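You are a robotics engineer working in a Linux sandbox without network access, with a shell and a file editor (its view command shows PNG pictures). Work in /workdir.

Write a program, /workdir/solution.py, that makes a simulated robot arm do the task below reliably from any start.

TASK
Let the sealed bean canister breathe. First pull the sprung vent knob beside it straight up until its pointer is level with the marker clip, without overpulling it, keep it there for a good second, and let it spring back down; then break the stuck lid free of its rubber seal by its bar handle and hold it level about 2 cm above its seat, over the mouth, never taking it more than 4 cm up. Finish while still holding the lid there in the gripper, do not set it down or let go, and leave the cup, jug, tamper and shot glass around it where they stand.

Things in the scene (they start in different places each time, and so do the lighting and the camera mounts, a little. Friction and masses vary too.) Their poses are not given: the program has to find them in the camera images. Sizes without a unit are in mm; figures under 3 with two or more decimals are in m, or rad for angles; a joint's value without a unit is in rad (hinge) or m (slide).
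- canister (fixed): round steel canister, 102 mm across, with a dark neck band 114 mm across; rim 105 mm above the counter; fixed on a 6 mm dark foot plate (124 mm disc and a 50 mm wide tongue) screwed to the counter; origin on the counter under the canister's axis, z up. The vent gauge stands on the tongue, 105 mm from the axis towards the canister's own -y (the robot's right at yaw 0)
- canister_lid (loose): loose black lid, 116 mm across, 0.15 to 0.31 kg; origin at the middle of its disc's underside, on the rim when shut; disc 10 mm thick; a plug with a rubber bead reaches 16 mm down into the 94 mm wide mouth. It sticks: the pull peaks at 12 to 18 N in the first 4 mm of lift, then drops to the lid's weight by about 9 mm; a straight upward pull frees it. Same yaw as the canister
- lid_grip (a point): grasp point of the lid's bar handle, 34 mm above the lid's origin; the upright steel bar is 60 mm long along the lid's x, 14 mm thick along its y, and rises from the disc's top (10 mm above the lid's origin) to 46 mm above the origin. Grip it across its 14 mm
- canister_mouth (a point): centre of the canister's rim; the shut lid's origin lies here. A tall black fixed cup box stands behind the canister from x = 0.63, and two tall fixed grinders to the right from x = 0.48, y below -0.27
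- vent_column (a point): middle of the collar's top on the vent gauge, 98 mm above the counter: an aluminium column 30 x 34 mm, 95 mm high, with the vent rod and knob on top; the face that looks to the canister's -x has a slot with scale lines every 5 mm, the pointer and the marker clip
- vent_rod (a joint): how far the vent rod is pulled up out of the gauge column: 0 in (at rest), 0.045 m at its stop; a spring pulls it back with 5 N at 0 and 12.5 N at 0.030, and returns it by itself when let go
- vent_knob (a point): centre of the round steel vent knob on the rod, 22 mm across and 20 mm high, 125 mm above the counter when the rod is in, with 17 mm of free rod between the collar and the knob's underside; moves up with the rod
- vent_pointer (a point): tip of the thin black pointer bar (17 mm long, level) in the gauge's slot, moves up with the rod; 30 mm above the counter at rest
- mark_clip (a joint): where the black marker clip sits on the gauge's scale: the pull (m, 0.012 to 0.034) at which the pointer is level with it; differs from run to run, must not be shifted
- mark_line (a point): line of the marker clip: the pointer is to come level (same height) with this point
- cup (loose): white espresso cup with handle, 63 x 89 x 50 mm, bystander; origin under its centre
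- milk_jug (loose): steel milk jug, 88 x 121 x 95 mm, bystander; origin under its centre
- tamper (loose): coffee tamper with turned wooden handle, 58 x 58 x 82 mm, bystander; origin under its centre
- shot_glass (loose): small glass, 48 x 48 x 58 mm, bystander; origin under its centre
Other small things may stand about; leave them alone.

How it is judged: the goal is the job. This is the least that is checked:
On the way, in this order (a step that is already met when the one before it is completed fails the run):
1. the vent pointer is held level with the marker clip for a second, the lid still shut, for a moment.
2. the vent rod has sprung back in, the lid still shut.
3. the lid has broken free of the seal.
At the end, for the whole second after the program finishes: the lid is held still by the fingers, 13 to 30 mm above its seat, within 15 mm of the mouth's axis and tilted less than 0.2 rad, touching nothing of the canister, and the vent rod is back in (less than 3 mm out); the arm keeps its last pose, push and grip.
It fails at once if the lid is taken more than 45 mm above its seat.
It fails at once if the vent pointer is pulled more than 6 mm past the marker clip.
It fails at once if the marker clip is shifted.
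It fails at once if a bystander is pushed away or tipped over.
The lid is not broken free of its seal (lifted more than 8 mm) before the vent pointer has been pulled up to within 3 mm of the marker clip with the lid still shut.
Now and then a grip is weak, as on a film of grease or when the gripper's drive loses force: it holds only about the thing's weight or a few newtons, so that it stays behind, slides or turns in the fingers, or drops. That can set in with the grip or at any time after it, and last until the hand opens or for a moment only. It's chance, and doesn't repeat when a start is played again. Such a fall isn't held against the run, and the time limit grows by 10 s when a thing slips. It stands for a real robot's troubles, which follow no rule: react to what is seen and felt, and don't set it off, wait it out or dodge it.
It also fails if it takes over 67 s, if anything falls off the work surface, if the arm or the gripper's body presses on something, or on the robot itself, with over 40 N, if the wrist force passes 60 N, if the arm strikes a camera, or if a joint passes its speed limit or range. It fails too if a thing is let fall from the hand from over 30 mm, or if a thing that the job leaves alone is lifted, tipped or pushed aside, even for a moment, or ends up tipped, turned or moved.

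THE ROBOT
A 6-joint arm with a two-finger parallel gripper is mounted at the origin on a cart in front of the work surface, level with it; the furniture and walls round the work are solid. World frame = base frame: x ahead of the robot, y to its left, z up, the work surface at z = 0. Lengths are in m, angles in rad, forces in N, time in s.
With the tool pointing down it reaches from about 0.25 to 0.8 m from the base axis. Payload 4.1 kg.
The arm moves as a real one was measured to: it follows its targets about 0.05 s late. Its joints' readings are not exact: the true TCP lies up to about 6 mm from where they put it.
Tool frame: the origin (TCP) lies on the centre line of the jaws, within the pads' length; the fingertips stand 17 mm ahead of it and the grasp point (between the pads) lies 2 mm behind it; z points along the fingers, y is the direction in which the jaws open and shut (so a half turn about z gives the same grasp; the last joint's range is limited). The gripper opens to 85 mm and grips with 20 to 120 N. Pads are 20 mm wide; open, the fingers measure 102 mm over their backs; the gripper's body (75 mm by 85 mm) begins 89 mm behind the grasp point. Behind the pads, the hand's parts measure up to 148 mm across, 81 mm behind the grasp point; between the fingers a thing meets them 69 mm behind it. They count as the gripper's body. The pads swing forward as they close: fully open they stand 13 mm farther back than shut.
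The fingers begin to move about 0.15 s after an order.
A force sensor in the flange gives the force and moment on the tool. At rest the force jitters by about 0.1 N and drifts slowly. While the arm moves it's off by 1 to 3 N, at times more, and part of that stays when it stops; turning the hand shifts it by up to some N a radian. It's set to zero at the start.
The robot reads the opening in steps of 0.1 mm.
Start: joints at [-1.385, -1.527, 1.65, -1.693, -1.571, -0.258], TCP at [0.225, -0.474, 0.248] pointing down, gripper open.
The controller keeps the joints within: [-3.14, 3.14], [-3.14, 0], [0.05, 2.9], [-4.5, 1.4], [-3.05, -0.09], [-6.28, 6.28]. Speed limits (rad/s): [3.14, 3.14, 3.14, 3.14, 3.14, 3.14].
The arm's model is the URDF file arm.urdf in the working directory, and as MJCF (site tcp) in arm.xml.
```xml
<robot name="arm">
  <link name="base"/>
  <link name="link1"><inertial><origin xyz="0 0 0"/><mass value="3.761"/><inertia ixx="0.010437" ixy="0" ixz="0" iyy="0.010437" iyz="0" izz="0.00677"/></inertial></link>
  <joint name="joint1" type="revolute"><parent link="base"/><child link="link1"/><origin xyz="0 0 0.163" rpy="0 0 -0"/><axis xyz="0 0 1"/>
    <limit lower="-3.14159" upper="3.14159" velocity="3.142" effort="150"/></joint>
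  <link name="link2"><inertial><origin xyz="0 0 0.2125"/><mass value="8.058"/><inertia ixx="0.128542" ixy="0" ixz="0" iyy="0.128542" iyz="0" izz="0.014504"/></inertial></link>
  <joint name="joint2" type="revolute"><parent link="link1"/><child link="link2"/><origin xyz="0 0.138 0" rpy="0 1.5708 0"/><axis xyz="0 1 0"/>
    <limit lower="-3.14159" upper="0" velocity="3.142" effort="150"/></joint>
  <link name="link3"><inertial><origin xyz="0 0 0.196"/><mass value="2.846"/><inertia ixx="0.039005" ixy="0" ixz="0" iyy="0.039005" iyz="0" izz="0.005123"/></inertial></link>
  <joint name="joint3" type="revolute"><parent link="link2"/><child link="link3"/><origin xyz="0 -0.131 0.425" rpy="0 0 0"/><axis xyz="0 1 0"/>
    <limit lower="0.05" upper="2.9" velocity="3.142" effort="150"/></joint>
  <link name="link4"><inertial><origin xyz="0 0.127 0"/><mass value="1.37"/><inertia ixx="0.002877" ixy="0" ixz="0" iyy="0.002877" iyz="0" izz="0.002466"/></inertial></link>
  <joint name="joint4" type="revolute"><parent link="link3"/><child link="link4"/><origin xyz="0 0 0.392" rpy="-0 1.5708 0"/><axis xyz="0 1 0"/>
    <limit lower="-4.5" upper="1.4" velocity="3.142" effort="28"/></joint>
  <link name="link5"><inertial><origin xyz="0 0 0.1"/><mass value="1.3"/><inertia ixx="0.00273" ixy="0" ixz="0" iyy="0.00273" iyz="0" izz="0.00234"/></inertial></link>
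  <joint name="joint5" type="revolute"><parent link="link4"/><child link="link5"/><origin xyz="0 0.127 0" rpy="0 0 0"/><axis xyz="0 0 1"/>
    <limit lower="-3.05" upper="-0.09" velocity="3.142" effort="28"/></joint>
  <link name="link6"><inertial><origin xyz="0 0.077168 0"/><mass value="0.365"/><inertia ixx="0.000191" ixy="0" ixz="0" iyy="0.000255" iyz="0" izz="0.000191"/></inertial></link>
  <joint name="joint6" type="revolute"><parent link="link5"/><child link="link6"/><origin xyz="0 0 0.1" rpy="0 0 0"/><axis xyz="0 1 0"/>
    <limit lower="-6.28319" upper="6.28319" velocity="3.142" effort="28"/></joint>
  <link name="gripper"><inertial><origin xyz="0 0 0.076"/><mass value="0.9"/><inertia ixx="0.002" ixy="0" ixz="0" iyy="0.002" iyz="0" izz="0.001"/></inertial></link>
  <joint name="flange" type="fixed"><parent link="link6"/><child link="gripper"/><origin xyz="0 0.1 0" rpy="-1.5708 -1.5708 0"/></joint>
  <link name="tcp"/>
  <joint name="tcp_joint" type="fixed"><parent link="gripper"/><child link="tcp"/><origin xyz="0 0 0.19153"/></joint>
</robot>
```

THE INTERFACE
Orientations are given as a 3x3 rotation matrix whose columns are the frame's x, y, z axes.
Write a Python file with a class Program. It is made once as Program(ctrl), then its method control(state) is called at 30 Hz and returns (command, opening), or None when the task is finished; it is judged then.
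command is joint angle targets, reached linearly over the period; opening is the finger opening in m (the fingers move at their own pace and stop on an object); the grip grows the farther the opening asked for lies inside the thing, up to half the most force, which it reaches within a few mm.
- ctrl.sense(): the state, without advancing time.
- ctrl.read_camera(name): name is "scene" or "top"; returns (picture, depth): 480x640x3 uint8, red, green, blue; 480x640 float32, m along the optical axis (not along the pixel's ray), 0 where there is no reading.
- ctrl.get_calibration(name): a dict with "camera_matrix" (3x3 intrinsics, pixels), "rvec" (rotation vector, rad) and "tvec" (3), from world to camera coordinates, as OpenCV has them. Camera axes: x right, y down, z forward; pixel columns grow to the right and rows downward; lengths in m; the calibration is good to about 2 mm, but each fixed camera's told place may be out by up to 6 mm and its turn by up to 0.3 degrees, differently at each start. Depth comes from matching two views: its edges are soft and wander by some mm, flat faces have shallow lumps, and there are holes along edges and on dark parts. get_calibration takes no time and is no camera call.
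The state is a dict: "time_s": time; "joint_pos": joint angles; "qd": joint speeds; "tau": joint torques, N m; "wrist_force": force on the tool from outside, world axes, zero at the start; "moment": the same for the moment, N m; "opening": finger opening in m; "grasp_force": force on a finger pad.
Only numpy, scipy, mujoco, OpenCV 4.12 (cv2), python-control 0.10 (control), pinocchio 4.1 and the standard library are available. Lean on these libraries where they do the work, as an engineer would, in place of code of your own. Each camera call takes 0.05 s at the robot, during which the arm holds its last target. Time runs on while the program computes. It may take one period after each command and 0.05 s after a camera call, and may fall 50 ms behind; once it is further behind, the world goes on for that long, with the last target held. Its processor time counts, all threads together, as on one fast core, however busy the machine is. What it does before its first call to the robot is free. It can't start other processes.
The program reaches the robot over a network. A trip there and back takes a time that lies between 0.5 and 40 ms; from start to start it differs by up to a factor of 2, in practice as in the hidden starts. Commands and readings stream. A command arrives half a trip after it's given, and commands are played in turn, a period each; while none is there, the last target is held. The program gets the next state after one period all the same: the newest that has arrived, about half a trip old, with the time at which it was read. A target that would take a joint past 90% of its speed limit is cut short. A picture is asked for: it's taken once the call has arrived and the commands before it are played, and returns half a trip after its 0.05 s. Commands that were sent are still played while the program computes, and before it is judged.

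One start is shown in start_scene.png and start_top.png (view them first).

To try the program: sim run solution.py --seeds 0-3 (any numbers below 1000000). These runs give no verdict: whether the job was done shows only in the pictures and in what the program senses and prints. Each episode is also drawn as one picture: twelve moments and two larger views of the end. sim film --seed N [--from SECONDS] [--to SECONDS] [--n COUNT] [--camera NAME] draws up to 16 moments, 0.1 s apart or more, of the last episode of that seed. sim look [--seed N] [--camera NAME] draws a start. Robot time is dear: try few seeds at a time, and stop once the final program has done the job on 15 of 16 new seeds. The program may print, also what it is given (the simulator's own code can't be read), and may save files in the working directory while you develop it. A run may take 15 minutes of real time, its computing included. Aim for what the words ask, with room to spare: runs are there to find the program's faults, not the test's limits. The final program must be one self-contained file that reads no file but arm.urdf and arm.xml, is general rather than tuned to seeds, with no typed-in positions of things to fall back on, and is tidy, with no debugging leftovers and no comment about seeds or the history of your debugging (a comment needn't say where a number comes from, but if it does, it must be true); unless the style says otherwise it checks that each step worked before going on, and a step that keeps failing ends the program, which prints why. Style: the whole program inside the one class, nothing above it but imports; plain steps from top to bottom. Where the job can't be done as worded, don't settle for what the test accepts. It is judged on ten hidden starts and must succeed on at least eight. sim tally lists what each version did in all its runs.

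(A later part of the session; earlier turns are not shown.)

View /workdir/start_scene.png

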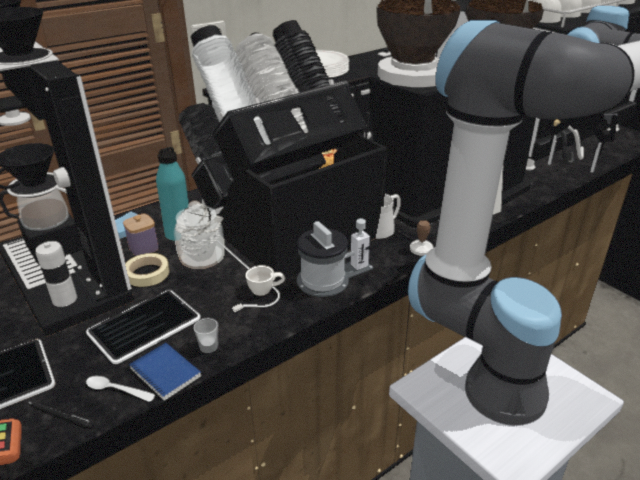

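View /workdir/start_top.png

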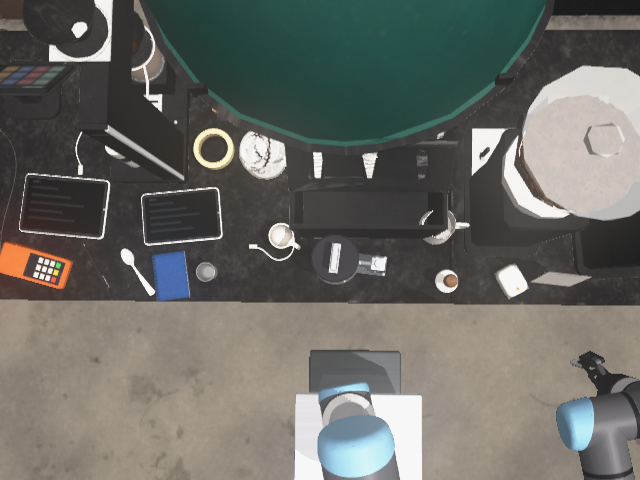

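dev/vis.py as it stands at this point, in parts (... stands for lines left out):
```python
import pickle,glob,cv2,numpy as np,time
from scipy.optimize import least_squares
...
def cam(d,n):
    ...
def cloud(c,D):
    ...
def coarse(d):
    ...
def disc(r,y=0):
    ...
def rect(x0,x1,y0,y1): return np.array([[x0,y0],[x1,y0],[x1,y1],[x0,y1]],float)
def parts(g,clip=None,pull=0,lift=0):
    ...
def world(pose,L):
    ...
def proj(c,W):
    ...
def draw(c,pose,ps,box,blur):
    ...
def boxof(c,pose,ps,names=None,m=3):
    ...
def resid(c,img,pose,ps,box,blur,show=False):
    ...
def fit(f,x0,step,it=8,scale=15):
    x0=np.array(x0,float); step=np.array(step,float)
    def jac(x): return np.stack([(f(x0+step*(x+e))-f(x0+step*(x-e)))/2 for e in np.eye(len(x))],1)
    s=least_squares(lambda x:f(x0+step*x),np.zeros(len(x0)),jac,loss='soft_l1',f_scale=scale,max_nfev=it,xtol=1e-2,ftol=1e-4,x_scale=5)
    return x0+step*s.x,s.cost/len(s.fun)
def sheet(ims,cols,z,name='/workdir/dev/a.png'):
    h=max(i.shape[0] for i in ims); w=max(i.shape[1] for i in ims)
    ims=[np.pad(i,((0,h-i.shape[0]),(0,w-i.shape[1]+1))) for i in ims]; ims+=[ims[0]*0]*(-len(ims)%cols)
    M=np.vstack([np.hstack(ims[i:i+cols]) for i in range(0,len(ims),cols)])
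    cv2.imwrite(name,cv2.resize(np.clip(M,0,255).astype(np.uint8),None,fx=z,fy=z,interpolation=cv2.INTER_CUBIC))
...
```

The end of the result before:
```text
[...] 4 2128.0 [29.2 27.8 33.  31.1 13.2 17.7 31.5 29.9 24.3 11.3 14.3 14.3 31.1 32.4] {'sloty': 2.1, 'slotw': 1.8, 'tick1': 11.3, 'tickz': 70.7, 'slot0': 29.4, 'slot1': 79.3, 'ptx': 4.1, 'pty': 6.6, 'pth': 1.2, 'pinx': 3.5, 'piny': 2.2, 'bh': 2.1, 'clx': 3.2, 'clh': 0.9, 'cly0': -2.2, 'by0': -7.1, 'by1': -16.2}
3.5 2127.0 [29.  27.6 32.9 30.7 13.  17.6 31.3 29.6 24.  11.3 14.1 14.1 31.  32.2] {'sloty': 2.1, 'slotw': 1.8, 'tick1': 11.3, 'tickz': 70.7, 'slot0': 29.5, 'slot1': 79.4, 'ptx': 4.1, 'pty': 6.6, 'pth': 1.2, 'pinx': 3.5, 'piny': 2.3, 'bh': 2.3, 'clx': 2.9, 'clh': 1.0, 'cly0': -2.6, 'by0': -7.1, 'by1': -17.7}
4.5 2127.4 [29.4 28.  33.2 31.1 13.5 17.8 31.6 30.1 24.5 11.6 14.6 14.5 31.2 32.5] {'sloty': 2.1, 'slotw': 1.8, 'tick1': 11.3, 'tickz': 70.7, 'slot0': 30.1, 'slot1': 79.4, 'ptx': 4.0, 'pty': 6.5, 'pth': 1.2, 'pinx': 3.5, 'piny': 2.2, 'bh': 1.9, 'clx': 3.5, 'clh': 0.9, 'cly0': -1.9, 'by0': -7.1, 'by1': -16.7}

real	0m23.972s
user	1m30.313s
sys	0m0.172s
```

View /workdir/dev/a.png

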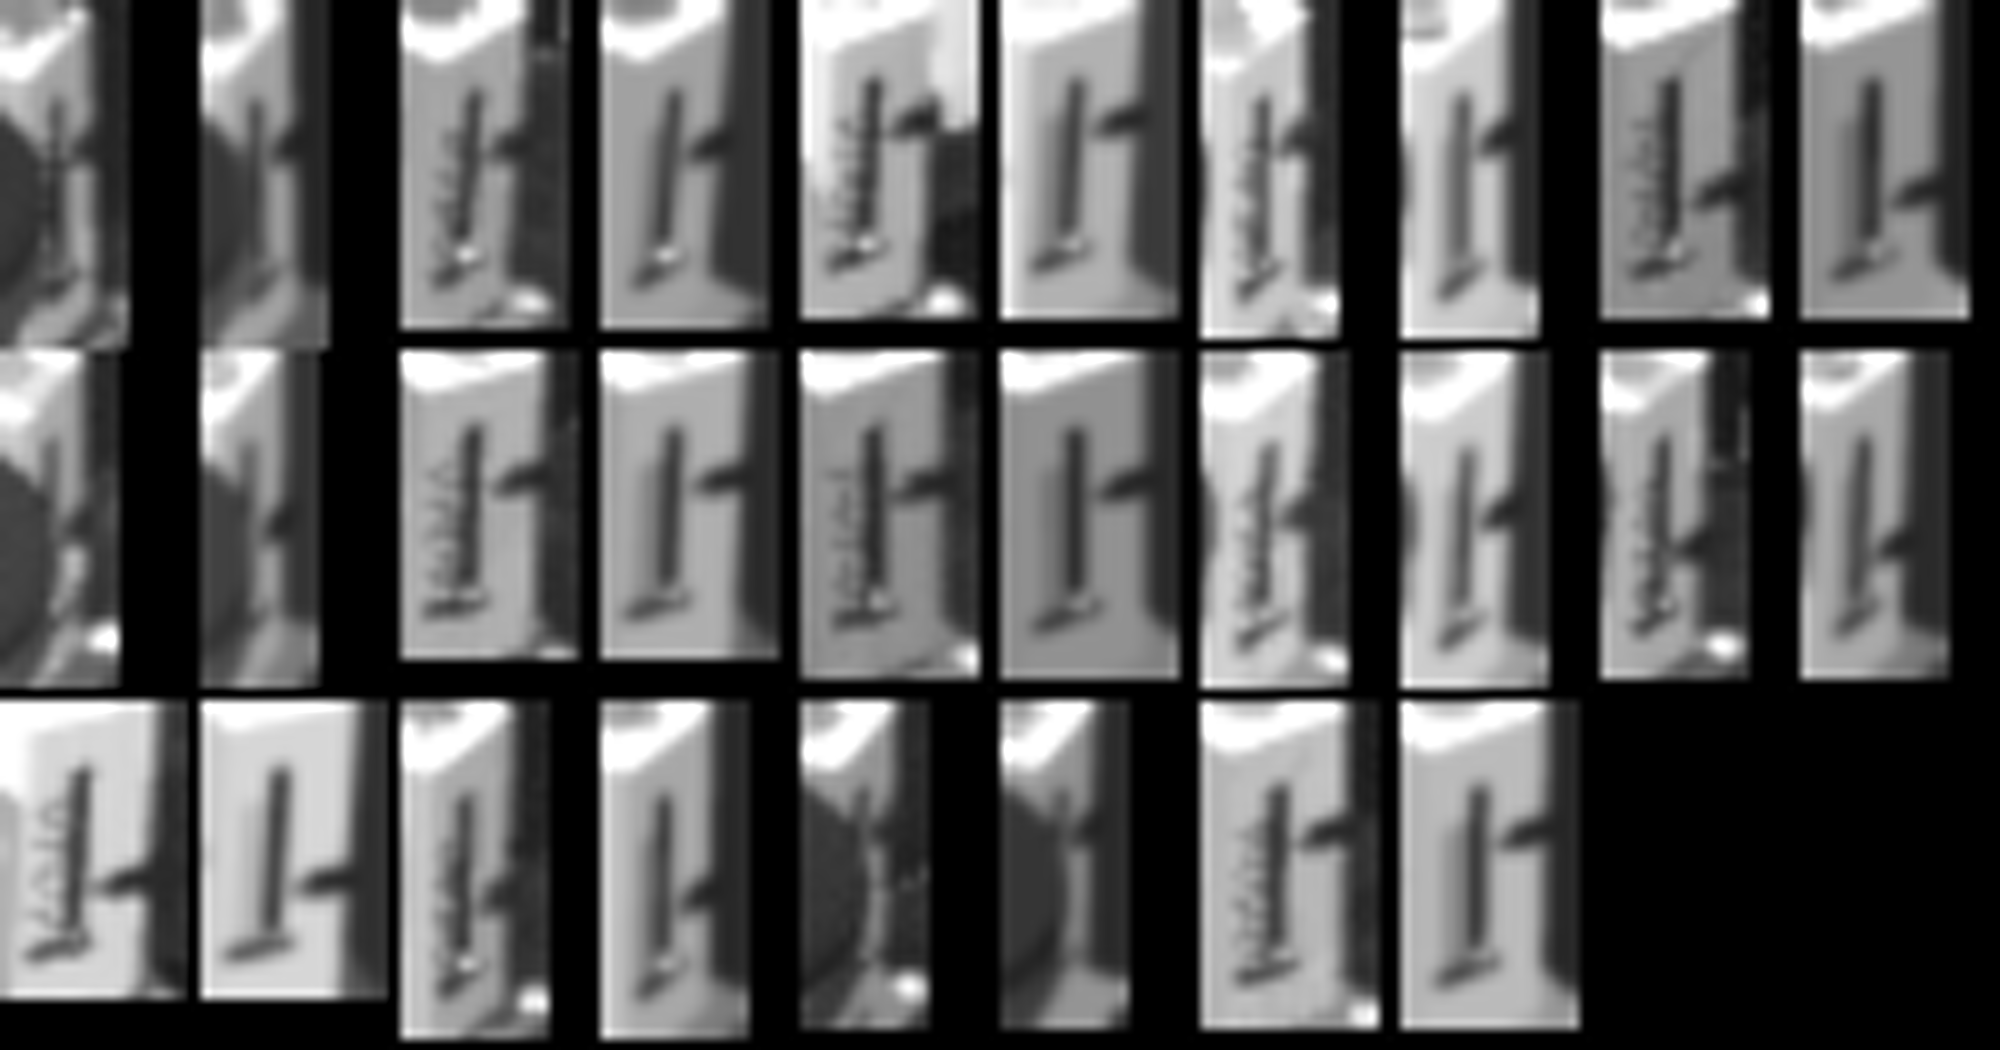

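```bash
cd /workdir; cat > solution.py <<'E'
import cv2
import mujoco
import numpy as np
from scipy.optimize import least_squares
from scipy.spatial import cKDTree
from scipy.spatial.transform import Rotation


class Program:
    """Vents the canister by its knob, then lifts the lid and holds it over the mouth.

    The cameras find things by matching a drawing of the canister to the picture; a light
    touch of one finger then removes what is left of the camera and arm errors.
    The steps are generators that yield one command per period.
    Motion is in m; the drawing is in mm, in the canister's frame.
    """

    PERIOD = 1 / 30
    TRIES = 4
    GAUGE_Y = -105          # mm from the canister's axis
    KNOB_WIDTH = 0.022
    BAR_WIDTH = 0.014
    KNOB_GRIP_Z = 0.128     # TCP heights that keep the fingertips off the collar and the lid
    BAR_GRIP_Z = 0.144
    CLEAR_Z = 0.190         # the fingertips pass over the knob and the bar
    CUP_BOX_X = 0.63
    LID_LIFT = 0.021
    SUBPIXELS = 6

    def __init__(self, ctrl):
        self.model = mujoco.MjModel.from_xml_path("arm.xml")
        self.data = mujoco.MjData(self.model)
        self.ctrl = ctrl
        self.cameras = {name: self.camera(name) for name in ("scene", "top")}
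        self.state = ctrl.sense()
        self.joints = np.array(self.state["joint_pos"])
        self.tcp, turn = self.forward(self.joints)
        self.jaw_angle = np.arctan2(turn[1, 1], turn[0, 1])
        self.opening = 0.085
        self.steps = self.job()

    def control(self, state):
        self.state = state
        try:
            return next(self.steps, None)
        except RuntimeError as reason:
            print(f"Stopped at {state['time_s']:.1f} s: {reason}")
            return None

    # ---------------------------------------------------------------- the job

    def job(self):
        self.find_canister()
        self.read_clip()
        yield from self.go_to_gauge()
        yield from self.repeat(self.pull_knob, "holding the pointer at the clip")
        yield from self.repeat(self.lift_lid, "lifting the lid")
        print(f"Done at {self.state['time_s']:.1f} s")

    def repeat(self, step, name):
        """Runs a step until it returns no complaint."""
        for _ in range(self.TRIES):
            complaint = yield from step()
            if complaint is None:
                return
            print(f"{self.state['time_s']:.1f} s, {name}: {complaint}")
        raise RuntimeError(f"{name} failed {self.TRIES} times")

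    def find_canister(self):
        shots = {name: self.shoot(name, 4) for name in self.cameras}
        rough = self.rough_pose(shots["top"][1])
        poses = {name: self.fit_pose(name, shots[name][0], rough) for name in self.cameras}
        gap = poses["scene"] - poses["top"]
        if np.hypot(*gap[:2]) > 0.035 or abs(gap[2]) > 0.1:
            raise RuntimeError(f"the two cameras disagree about the canister by {gap.round(3)}")
        # Each camera is trusted across its line of sight only.
        weights, weighted = np.zeros((2, 2)), np.zeros(2)
        for name, pose in poses.items():
            ray = self.cameras[name]["eye"] - self.to_world(pose, [0, 0, 105])
            weight = np.eye(2) - np.outer(ray[:2], ray[:2]) / (ray @ ray)
            weights += weight
            weighted += weight @ pose[:2]
        yaw = (poses["scene"][2] + poses["top"][2]) / 2
        self.pose = np.r_[np.linalg.solve(weights, weighted), yaw]
        self.scene_pose, self.first_picture = poses["scene"], shots["scene"][0]
        print(f"Canister at x, y, yaw = {self.pose.round(3)}")

    def read_clip(self):
        box = self.box_round("scene", self.scene_pose,
                             self.block((-18, -12), (-124, -105), (30, 80)), 1)
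        clip, misfits = self.scan(self.first_picture, box, np.arange(8, 38.1, 0.5),
                                  lambda height: self.drawing(clip=height))
        print(f"Marker clip at {clip:.1f} mm", misfits.min(), np.median(misfits))
        self.clip = np.clip(clip, 12, 34) / 1000

    def go_to_gauge(self):
        """Comes in from the front, with the jaws set so that the camera sees between them."""
        knob = self.to_world(self.pose, [0, self.GAUGE_Y, 0])
        sight = self.cameras["scene"]["eye"] - knob
        self.opening = 0.058
        yield from self.move([knob[0] - 0.14, knob[1], self.tcp[2]], 0.35,
                             jaw_angle=np.arctan2(sight[1], sight[0]) + np.pi / 2)
        yield from self.wait(0.2)
        yield from self.move([knob[0], knob[1], self.CLEAR_Z], 0.12, guard=15)

    def pull_knob(self):
        knob = self.to_world(self.pose, [0, self.GAUGE_Y, 0])
        yield from self.move([knob[0], knob[1], self.KNOB_GRIP_Z], 0.06, guard=10)
        yield from self.grasp(self.KNOB_WIDTH, is_round=True)
        self.pose[:2] += self.tcp[:2] - knob[:2]
        self.note("knob0")
        yield from self.move(self.tcp + [0, 0, self.clip], 0.025)
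        yield from self.wait(0.3)
        self.note("knob1")
        yield from self.wait(1.2)
        self.note("knob2")
        yield from self.open_to(0.045)
        self.note("knob3")
        yield from self.move([*self.tcp[:2], self.CLEAR_Z], 0.1)

    def lift_lid(self):
        bar = self.pose[:2]
        yield from self.move([*bar, self.CLEAR_Z], 0.15, jaw_angle=self.pose[2] + np.pi / 2, guard=15)
        self.opening = 0.036
        yield from self.wait(0.2)
        yield from self.move([*bar, self.BAR_GRIP_Z], 0.06, guard=10)
        yield from self.grasp(self.BAR_WIDTH, is_round=False)
        self.note("lid0")
        yield from self.move(self.tcp + [0, 0, self.LID_LIFT], 0.015)
        yield from self.wait(0.4)
        self.note("lid1")

    # ---------------------------------------------------------------- the hand

    def grasp(self, width, is_round):
        """Centres the jaws on a fixed thing by touch, then grips it."""
        for _ in range(self.TRIES):
            offset = yield from self.touch(width, is_round)
            if np.linalg.norm(offset) < 0.0012:
                break
            self.opening = self.state["opening"] + 0.003
            yield from self.move(self.tcp + [*offset, 0], 0.03)
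            self.opening = width + 0.006
        self.opening = width - 0.008
        yield from self.wait(0.6)

    def touch(self, width, is_round):
        """Closes slowly until a finger meets the thing; returns where its middle is from the TCP."""
        yield from self.wait(0.3)
        zero = yield from self.mean_wrench()
        across = np.array([np.cos(self.jaw_angle), np.sin(self.jaw_angle)])
        along = np.array([-across[1], across[0]])
        while True:
            wrench = self.wrench() - zero
            if np.linalg.norm(wrench[:2]) > 1.5 or self.state["grasp_force"] > 3:
                break
            if self.opening < width - 0.006:
                raise RuntimeError("the fingers closed on nothing")
            self.opening -= 0.012 * self.PERIOD
            yield self.command()
        gap = self.state["opening"]
        yield from self.wait(0.2)
        wrench = (yield from self.mean_wrench()) - zero
        push, drag = wrench[:2] @ across, wrench[:2] @ along
        side = np.sign(push)
        sideways = (side * gap / 2 * drag - wrench[5]) / push
        print("touch", gap, self.state["opening"], self.state["grasp_force"], wrench.round(3), push, drag, sideways)
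        offset = side * max(gap - width, 0) / 2 * across
        if is_round and abs(push) > 1.5:
            offset += np.clip(sideways, -0.012, 0.012) * along
        return offset

    def open_to(self, opening):
        self.opening = opening
        yield from self.wait(0.6)

    def wrench(self):
        return np.r_[self.state["wrist_force"], self.state["moment"]]

    def mean_wrench(self, count=5):
        readings = []
        for _ in range(count):
            yield self.command()
            readings.append(self.wrench())
        return np.mean(readings, axis=0)

    # ---------------------------------------------------------------- the arm

    def move(self, goal, speed, jaw_angle=None, guard=None):
        """Moves straight to the goal, pointing down; ends the job on a push above the guard (N)."""
        start, start_angle, zero = self.tcp.copy(), self.jaw_angle, self.wrench()
        way = np.asarray(goal) - start
        turn = 0 if jaw_angle is None else (jaw_angle - start_angle + np.pi / 2) % np.pi - np.pi / 2
        duration = max(1.5 * np.linalg.norm(way) / speed, abs(turn), 0.3)
        for part in np.linspace(0, 1, int(duration / self.PERIOD) + 2)[1:]:
            eased = part * part * (3 - 2 * part)
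            self.tcp, self.jaw_angle = start + eased * way, start_angle + eased * turn
            yield self.command()
            if guard and np.linalg.norm((self.wrench() - zero)[:3]) > guard:
                raise RuntimeError("the hand met something")

    def wait(self, seconds):
        for _ in range(round(seconds / self.PERIOD)):
            yield self.command()

    def command(self):
        """Joint targets for the wanted TCP and jaw angle, and the wanted opening."""
        c, s = np.cos(self.jaw_angle), np.sin(self.jaw_angle)
        wanted = np.array([[-s, c, 0], [c, s, 0], [0, 0, -1]])
        jacobian = np.zeros((6, 6))
        for _ in range(3):
            tcp, turn = self.forward(self.joints)
            mujoco.mj_jacSite(self.model, self.data, jacobian[:3], jacobian[3:],
                              self.model.site("tcp").id)
            error = np.r_[self.tcp - tcp, Rotation.from_matrix(wanted @ turn.T).as_rotvec()]
            self.joints = self.joints + np.linalg.solve(jacobian, error)
        return self.joints, self.opening

    def forward(self, joints):
        self.data.qpos[:] = joints
        mujoco.mj_kinematics(self.model, self.data)
        mujoco.mj_comPos(self.model, self.data)
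        site = self.data.site("tcp")
        return site.xpos.copy(), site.xmat.reshape(3, 3).copy()

    # ---------------------------------------------------------------- seeing

    def camera(self, name):
        told = self.ctrl.get_calibration(name)
        turn, shift = cv2.Rodrigues(np.asarray(told["rvec"]))[0], np.ravel(told["tvec"])
        return {"matrix": told["camera_matrix"] @ turn, "eye": -turn.T @ shift}

    def shoot(self, name, count):
        """Mean grey picture and median depth of several frames."""
        pictures, depths = zip(*(self.ctrl.read_camera(name) for _ in range(count)))
        grey = np.mean([cv2.cvtColor(p, cv2.COLOR_RGB2GRAY) for p in pictures], axis=0)
        return grey.astype(np.float32), np.median(depths, axis=0) if name == "top" else None

    def rough_pose(self, depth):
        """From the top depth: a disc at the lid's height, with the gauge standing beside it."""
        camera, cell, corner = self.cameras["top"], 0.004, np.array([0.25, -0.5])
        v, u = np.nonzero(depth > 0)
        rays = np.c_[u, v, np.ones(len(u))] @ np.linalg.inv(camera["matrix"]).T
        points = camera["eye"] + rays * depth[v, u, None]
        heights = np.full((int((self.CUP_BOX_X - corner[0]) / cell), 250), np.nan, np.float32)
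        cells = np.floor((points[:, :2] - corner) / cell).astype(int)
        inside = ((cells >= 0) & (cells < heights.shape)).all(axis=1)
        points = points[inside]
        np.fmax.at(heights, tuple(cells[inside].T), points[:, 2])
        votes = ((heights > 0.102) & (heights < 0.165)).astype(np.float32) - (heights < 0.06)
        radius = np.hypot(*np.mgrid[-20:21, -20:21]) * cell
        lid = (radius < 0.056).astype(np.float32) - ((radius > 0.064) & (radius < 0.08))
        score = cv2.filter2D(votes, -1, lid, borderType=cv2.BORDER_CONSTANT)
        centre = corner + (np.array(np.unravel_index(score.argmax(), score.shape)) + 0.5) * cell
        yaws = np.arange(-1.2, 1.2, 0.02)
        gauges = centre - self.GAUGE_Y / 1000 * np.c_[np.sin(yaws), -np.cos(yaws)]
        tall = points[(points[:, 2] > 0.08) & (points[:, 2] < 0.145), :2]
        counts = cKDTree(tall).query_ball_point(gauges, 0.016, return_length=True)
        if score.max() < 300 or counts.max() < 5:
            raise RuntimeError("no canister with a gauge is in sight")
        return np.r_[centre, yaws[counts.argmax()]]

    def fit_pose(self, name, picture, pose):
        """The x, y and yaw at which the drawing best matches this camera's picture."""
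        parts = self.drawing()
        box = self.box_round(name, pose, np.concatenate([part[1] for part in parts], axis=1), 5)
        soft = cv2.GaussianBlur(picture, (0, 0), 1.3)
        pose = self.fit(lambda p: self.mismatch(name, soft, box, p, parts, blur=1.5),
                        pose, [0.002, 0.002, 0.02])
        return self.fit(lambda p: self.mismatch(name, picture, box, p, parts),
                        pose, [0.0007, 0.0007, 0.007])

    @staticmethod
    def fit(residual, start, steps):
        """Robust least squares; derivatives are taken over steps that show in the drawing."""
        def scaled(x):
            return residual(start + x * steps)

        def slopes(x):
            return np.stack([(scaled(x + e) - scaled(x - e)) / 2 for e in np.eye(len(x))], axis=1)

        best = least_squares(scaled, np.zeros(len(start)), slopes, loss="soft_l1", f_scale=15,
                             x_scale=5, max_nfev=10, xtol=1e-2, ftol=1e-4)
        return start + best.x * steps

    def scan(self, picture, box, values, draw):
        """The value whose drawing best matches the scene picture, and the misfit of each."""
        misfits = np.array([
            np.log1p((self.mismatch("scene", picture, box, self.scene_pose, draw(v)) / 20) ** 2).sum()
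            for v in values])
        weights = np.exp(2 * (misfits.min() - misfits))
        weights[abs(values - values[misfits.argmin()]) > 2] = 0
        return np.average(values, weights=weights), misfits

    def mismatch(self, name, picture, box, pose, parts, blur=0.7):
        """Drawing minus picture in the box, each face given the grey that suits it best."""
        left, top, width, height = box
        cover, black = self.paint(name, box, pose, parts, blur)
        seen = picture[top:top + height, left:left + width].ravel()
        stiffness, usual = np.where(black, 30, 0.02), np.where(black, 25, 60)
        weights = np.ones_like(seen)
        for _ in range(3):
            weighted = cover.T * weights
            greys = np.linalg.solve(weighted @ cover + np.diag(stiffness),
                                    weighted @ seen + stiffness * usual)
            residual = cover @ greys.astype(np.float32) - seen
            weights = 1 / (1 + (residual / 15) ** 2)
        return residual

    def paint(self, name, box, pose, parts, blur):
        """The share of each pixel that each visible face covers, and which faces are black."""
        left, top, width, height = box
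        n = self.SUBPIXELS
        labels = np.zeros((height * n, width * n), np.uint8)
        black = np.zeros(256, bool)
        for index, (finish, rings) in enumerate(parts):
            label = 1 + 9 * index
            black[label] = finish == "black"
            pixels = (self.project(name, pose, rings) - [left, top] + 0.5) * n - 0.5
            low, high = np.round(pixels * 16).astype(np.int32)
            sides = np.stack([low, np.roll(low, -1, axis=0), np.roll(high, -1, axis=0), high], axis=1)
            for i, side in enumerate(sides):
                if cv2.contourArea(side, oriented=True) < 0:
                    shade = 1 + 8 * i // len(sides) if finish == "shaded" else 0
                    cv2.fillConvexPoly(labels, side, label + shade, shift=4)
            cv2.fillConvexPoly(labels, high, label, shift=4)
        used = np.bincount(labels.ravel(), minlength=256) > 0
        pixel = np.arange(height * n)[:, None] // n * width + np.arange(width * n) // n
        slots = pixel * used.sum() + (np.cumsum(used) - 1)[labels]
        cover = np.bincount(slots.ravel(), minlength=height * width * used.sum()) / n ** 2
        cover = cv2.GaussianBlur(cover.astype(np.float32).reshape(height, width, -1), (0, 0), blur)
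        return cover.reshape(height * width, -1), black[used]

    def box_round(self, name, pose, points, margin):
        pixels = self.project(name, pose, points).reshape(-1, 2)
        low = np.maximum(np.floor(pixels.min(axis=0)).astype(int) - margin, 0)
        high = np.minimum(np.ceil(pixels.max(axis=0)).astype(int) + margin + 1, [640, 480])
        return (*low, *(high - low))

    def project(self, name, pose, points):
        camera = self.cameras[name]
        rays = (self.to_world(pose, points) - camera["eye"]) @ camera["matrix"].T
        return rays[..., :2] / rays[..., 2:]

    @staticmethod
    def to_world(pose, points):
        c, s = np.cos(pose[2]), np.sin(pose[2])
        return np.asarray(points) @ [[c, s, 0], [-s, c, 0], [0, 0, 1]] / 1000 + [*pose[:2], 0]

    # ---------------------------------------------------------------- the drawing

    def drawing(self, clip=None, pull=0):
        """The canister as (finish, prism) parts, hindmost first.

        The sizes of the small parts were fitted to camera pictures.
        """
        block, disc, y, face = self.block, self.disc, self.GAUGE_Y, -14.3
        pointer = 30 + pull
        parts = [
            ("shaded", block((-25, 25), (-132, 0), (0, 6))),                    # tongue
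            ("shaded", disc(62, 0, (0, 6))),                                    # foot
            ("shaded", block((face, -face), (y - 16.6, y + 16.6), (6, 95))),    # column
            ("plain", block((face - 0.1, face), (y + 2, y + 11.3), (29, 70.7))),    # scale lines
            ("plain", block((face - 0.1, face), (y + 0.3, y + 3.9), (30, 79.4))),   # slot
            ("black", block((face - 4.1, face - 2.6), (y - 1.9, y + 15.1),
                            (pointer - 1.2, pointer + 1.2)))]                   # pointer
        if clip is not None:
            mark = 30 + clip
            parts += [
                ("black", block((face - 5.3, face), (y - 17, y - 7), (mark - 1.6, mark + 1.6))),
                ("black", block((face - 4.1, face - 2.6), (y - 7, y - 1.7), (mark - 0.9, mark + 0.9)))]
        return parts + [
            ("shaded", disc(9.9, y, (95, 98))),                                 # collar
            ("shaded", disc(4.3, y, (98, 115 + pull))),                         # rod
            ("shaded", disc(10.7, y, (115 + pull, 135 + pull))),                # knob
            ("shaded", block((-5, 5), (y + 16.6, -50), (48, 54))),              # vent pipe
            ("shaded", disc(51, 0, (6, 89))),                                   # body
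            ("shaded", disc(56.2, 0, (89, 105))),                               # neck band
            ("shaded", disc(57.2, 0, (105, 113))),                              # lid
            ("shaded", block((-34.6, 34.6), (-11.3, 11.3), (115, 118))),        # bar's foot
            ("shaded", block((-30, 30), (-7, 7), (118, 151)))]                  # bar

    def block(self, xs, ys, zs):
        return self.prism([(xs[0], ys[0]), (xs[1], ys[0]), (xs[1], ys[1]), (xs[0], ys[1])], zs)

    def disc(self, radius, y, zs):
        angles = np.arange(32) * np.pi / 16
        return self.prism(np.c_[radius * np.cos(angles), y + radius * np.sin(angles)], zs)

    @staticmethod
    def prism(outline, zs):
        """The lower and the upper ring of corners."""
        return np.array([np.c_[outline, np.full(len(outline), z)] for z in zs], float)
E
cat > dev/wrap.txt <<'E'

import pickle, os
_P=Program
class Program(_P):
    def __init__(s,ctrl):
        s.rec=dict(log=[],pics=[],notes=[]); rc=ctrl.read_camera; rec=s.rec; me=s
        class C:
            sense=staticmethod(ctrl.sense); get_calibration=staticmethod(ctrl.get_calibration)
            @staticmethod
            def read_camera(n):
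                r=rc(n); rec['pics'].append((n,me.state['time_s'],r[0],r[1] if len(rec['pics'])<8 else None,me.tcp.copy(),me.jaw_angle)); return r
        rec['cal']={n:ctrl.get_calibration(n) for n in('scene','top')}
        _P.__init__(s,C)
    def note(s,n):
        s.rec['notes'].append((n,len(s.rec['pics']))); s.shoot('scene',2); s.ctrl.read_camera('top')
    def control(s,st):
        r=_P.control(s,st)
        s.rec['log'].append(np.r_[st['time_s'],s.tcp,s.forward(st['joint_pos'])[0],st['wrist_force'],st['moment'],s.opening,st['opening'],st['grasp_force']])
        if r is None:
            s.rec['vars']={k:getattr(s,k,None) for k in('pose','scene_pose','clip')}
            nm='/workdir/dev/r_%d.pkl'%int(abs(s.rec['cal']['top']['tvec'][0])*1e6); pickle.dump(s.rec,open(nm,'wb')); print(nm)
        return r
E
cat solution.py dev/wrap.txt > rec.py; sim run rec.py --seeds 2,5
```

```text
seed 2: ran (31.42 s, 0.97 s of it while the program computed)
  peaks (forces smoothed over 0.04 s; joint_speed as a share of its limit): {'wrist_N': 21.45, 'joint_speed': 0.23}
  printed:
    Canister at x, y, yaw = [ 0.511  0.005 -0.089]
    Marker clip at 33.5 mm 251.77612 300.48315
    touch 0.03332 0.031297 3.8173662075132597 [-6.77  -4.081  4.281 -1.212  2.057 -0.059] 7.606975521522967 -2.1485728865922797 0.0030663708184541765
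    touch 0.022134 0.020349000000000003 17.459915281506255 [-3.236 -1.183  3.557 -0.394  1.004 -0.005] 3.075991196701657 -1.5523238411878386 -0.004086522369709344
    touch 0.022134 0.020349000000000003 17.443110161984805 [-3.323 -1.061  3.268 -0.303  0.858 -0.016] 3.046771661555626 -1.6991362630801587 -0.0010506370728609398
    touch 0.020587 0.018445 2.137499079108238 [-0.628 -4.167  1.092 -1.244  0.142 -0.027] 4.206770329137457 -0.255132575449118 0.005719068841622274
    touch 0.013804 0.012257 31.74465000629425 [-1.417  0.343  3.093  0.287  0.372 -0.125] -0.21590621628022766 -1.4414811155924943 -0.6229279134146356
    Done at 29.9 s
    /workdir/dev/r_64801.pkl
seed 5: ran (32.61 s, 0.58 s of it while the program computed)
  peaks (forces smoothed over 0.04 s; joint_speed as a share of its limit): {'wrist_N': 21.21, 'joint_speed': 0.29}
  printed:
    Canister at x, y, yaw = [ 0.508  0.141 -0.074]
    Marker clip at 13.9 mm 48.532196 108.720604
    touch 0.026180000000000002 0.024038 4.160092946740406 [-6.613 -4.618  5.414 -1.492  2.036 -0.063] 7.772901494041222 -2.1560849572522596 0.004494222117420323
    touch 0.022134 0.020349000000000003 17.579244579715123 [-3.68  -1.639  3.336 -0.5    0.996  0.015] 3.6074632990365774 -1.7923108472824105 -0.0096826952406391
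    touch 0.021777 0.020111 21.797560041745783 [-3.733 -1.485  3.925 -0.482  1.023 -0.008] 3.522274670140358 -1.931925419058693 -0.0036294768110542775
    touch 0.022134 0.02023 12.667561000325804 [-2.59  -1.932  2.562 -0.588  0.836 -0.053] 3.1391130585747247 -0.7662346171597887 0.014141780409819501
    touch 0.013804 0.012257 31.787424087524414 [-1.67   0.552  3.     0.176  0.421 -0.055] -0.4264185048990126 -1.7060168565489664 -0.15694507265321594
    Done at 31.1 s
    /workdir/dev/r_56017.pkl
seed 2 drawn, picture: /workdir/pics/film_16_2.png
seed 5 drawn, picture: /workdir/pics/film_16_5.png
2 run
```

View /workdir/pics/film_16_2.png

```bash
cd /workdir; sim tally; cat > dev/pl.py <<'E'
import pickle,sys,numpy as np,cv2
import matplotlib; matplotlib.use('Agg'); import matplotlib.pyplot as plt
fs=sys.argv[1:]
fig,ax=plt.subplots(5,len(fs),figsize=(20,13),squeeze=False,sharex='col')
for k,f in enumerate(fs):
    r=pickle.load(open(f,'rb')); L=np.array(r['log']); L=L[L[:,0]>4]; t=L[:,0]
    ax[0,k].plot(t,L[:,[3,6]]*1e3); ax[0,k].set_ylim(120,200); ax[1,k].plot(t,L[:,7:10]); ax[2,k].plot(t,L[:,12]); ax[3,k].plot(t,L[:,13:15]*1e3,t,L[:,15]); ax[4,k].plot(t,(L[:,4:7]-L[:,1:4])*1e3);ax[4,k].set_ylim(-2,2)
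    for a in ax[:,k]: a.grid()
plt.tight_layout(); plt.savefig('/workdir/dev/b.png',dpi=90)
E
python3 dev/pl.py dev/r_64801.pkl dev/r_56017.pkl
cat > dev/cr.py <<'E'
import sys; sys.path.insert(0,'/workdir/dev')
from vis import *
ims=[]
for f in sys.argv[1:]:
    r=pickle.load(open(f,'rb')); c=cam({'scene_cal':r['cal']['scene']},'scene')
    u,v=proj(c,world(r['vars']['scene_pose'],[0,-35,115])).round().astype(int)
    for n,i in r['notes']:
        if n in('knob0','knob1','lid0','lid1'): ims.append(np.mean([p[2] for p in r['pics'][i:i+2]],0)[v-45:v+40,u-38:u+40,::-1]*1.4)
M=np.vstack([np.hstack(ims[i:i+4]) for i in range(0,len(ims),4)])
cv2.imwrite('/workdir/dev/a.png',cv2.resize(np.clip(M,0,255).astype(np.uint8),None,fx=6,fy=6,interpolation=cv2.INTER_CUBIC))
E
python3 dev/cr.py dev/r_64801.pkl dev/r_56017.pkl
```

View /workdir/dev/a.png

View /workdir/dev/b.png

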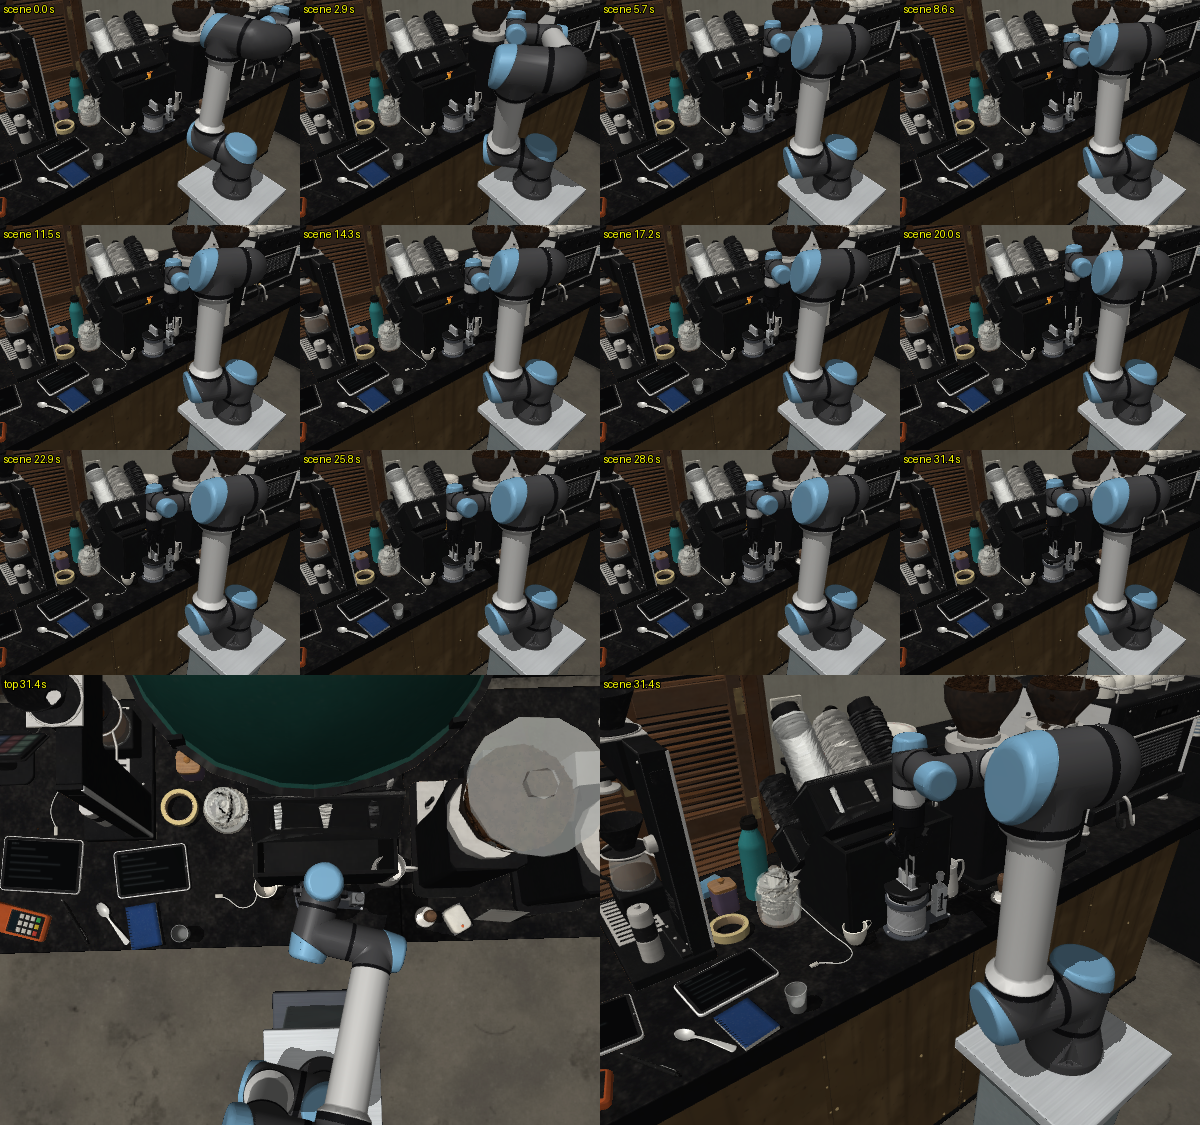

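```text
version 1, probe.py: 4 runs, on seeds 0-3; peak wrist force 0 N, highest fall 0 mm, largest shift of a thing to be left alone 0 mm
version 2, probe.py: 10 runs, on seeds 4-13; peak wrist force 0 N, highest fall 0 mm, largest shift of a thing to be left alone 0 mm
version 3, rec.py: 2 runs, on seeds 2,5; peak wrist force 21 N, highest fall 0 mm, largest shift of a thing to be left alone 0 mm
The program as it stands hasn't run.
```

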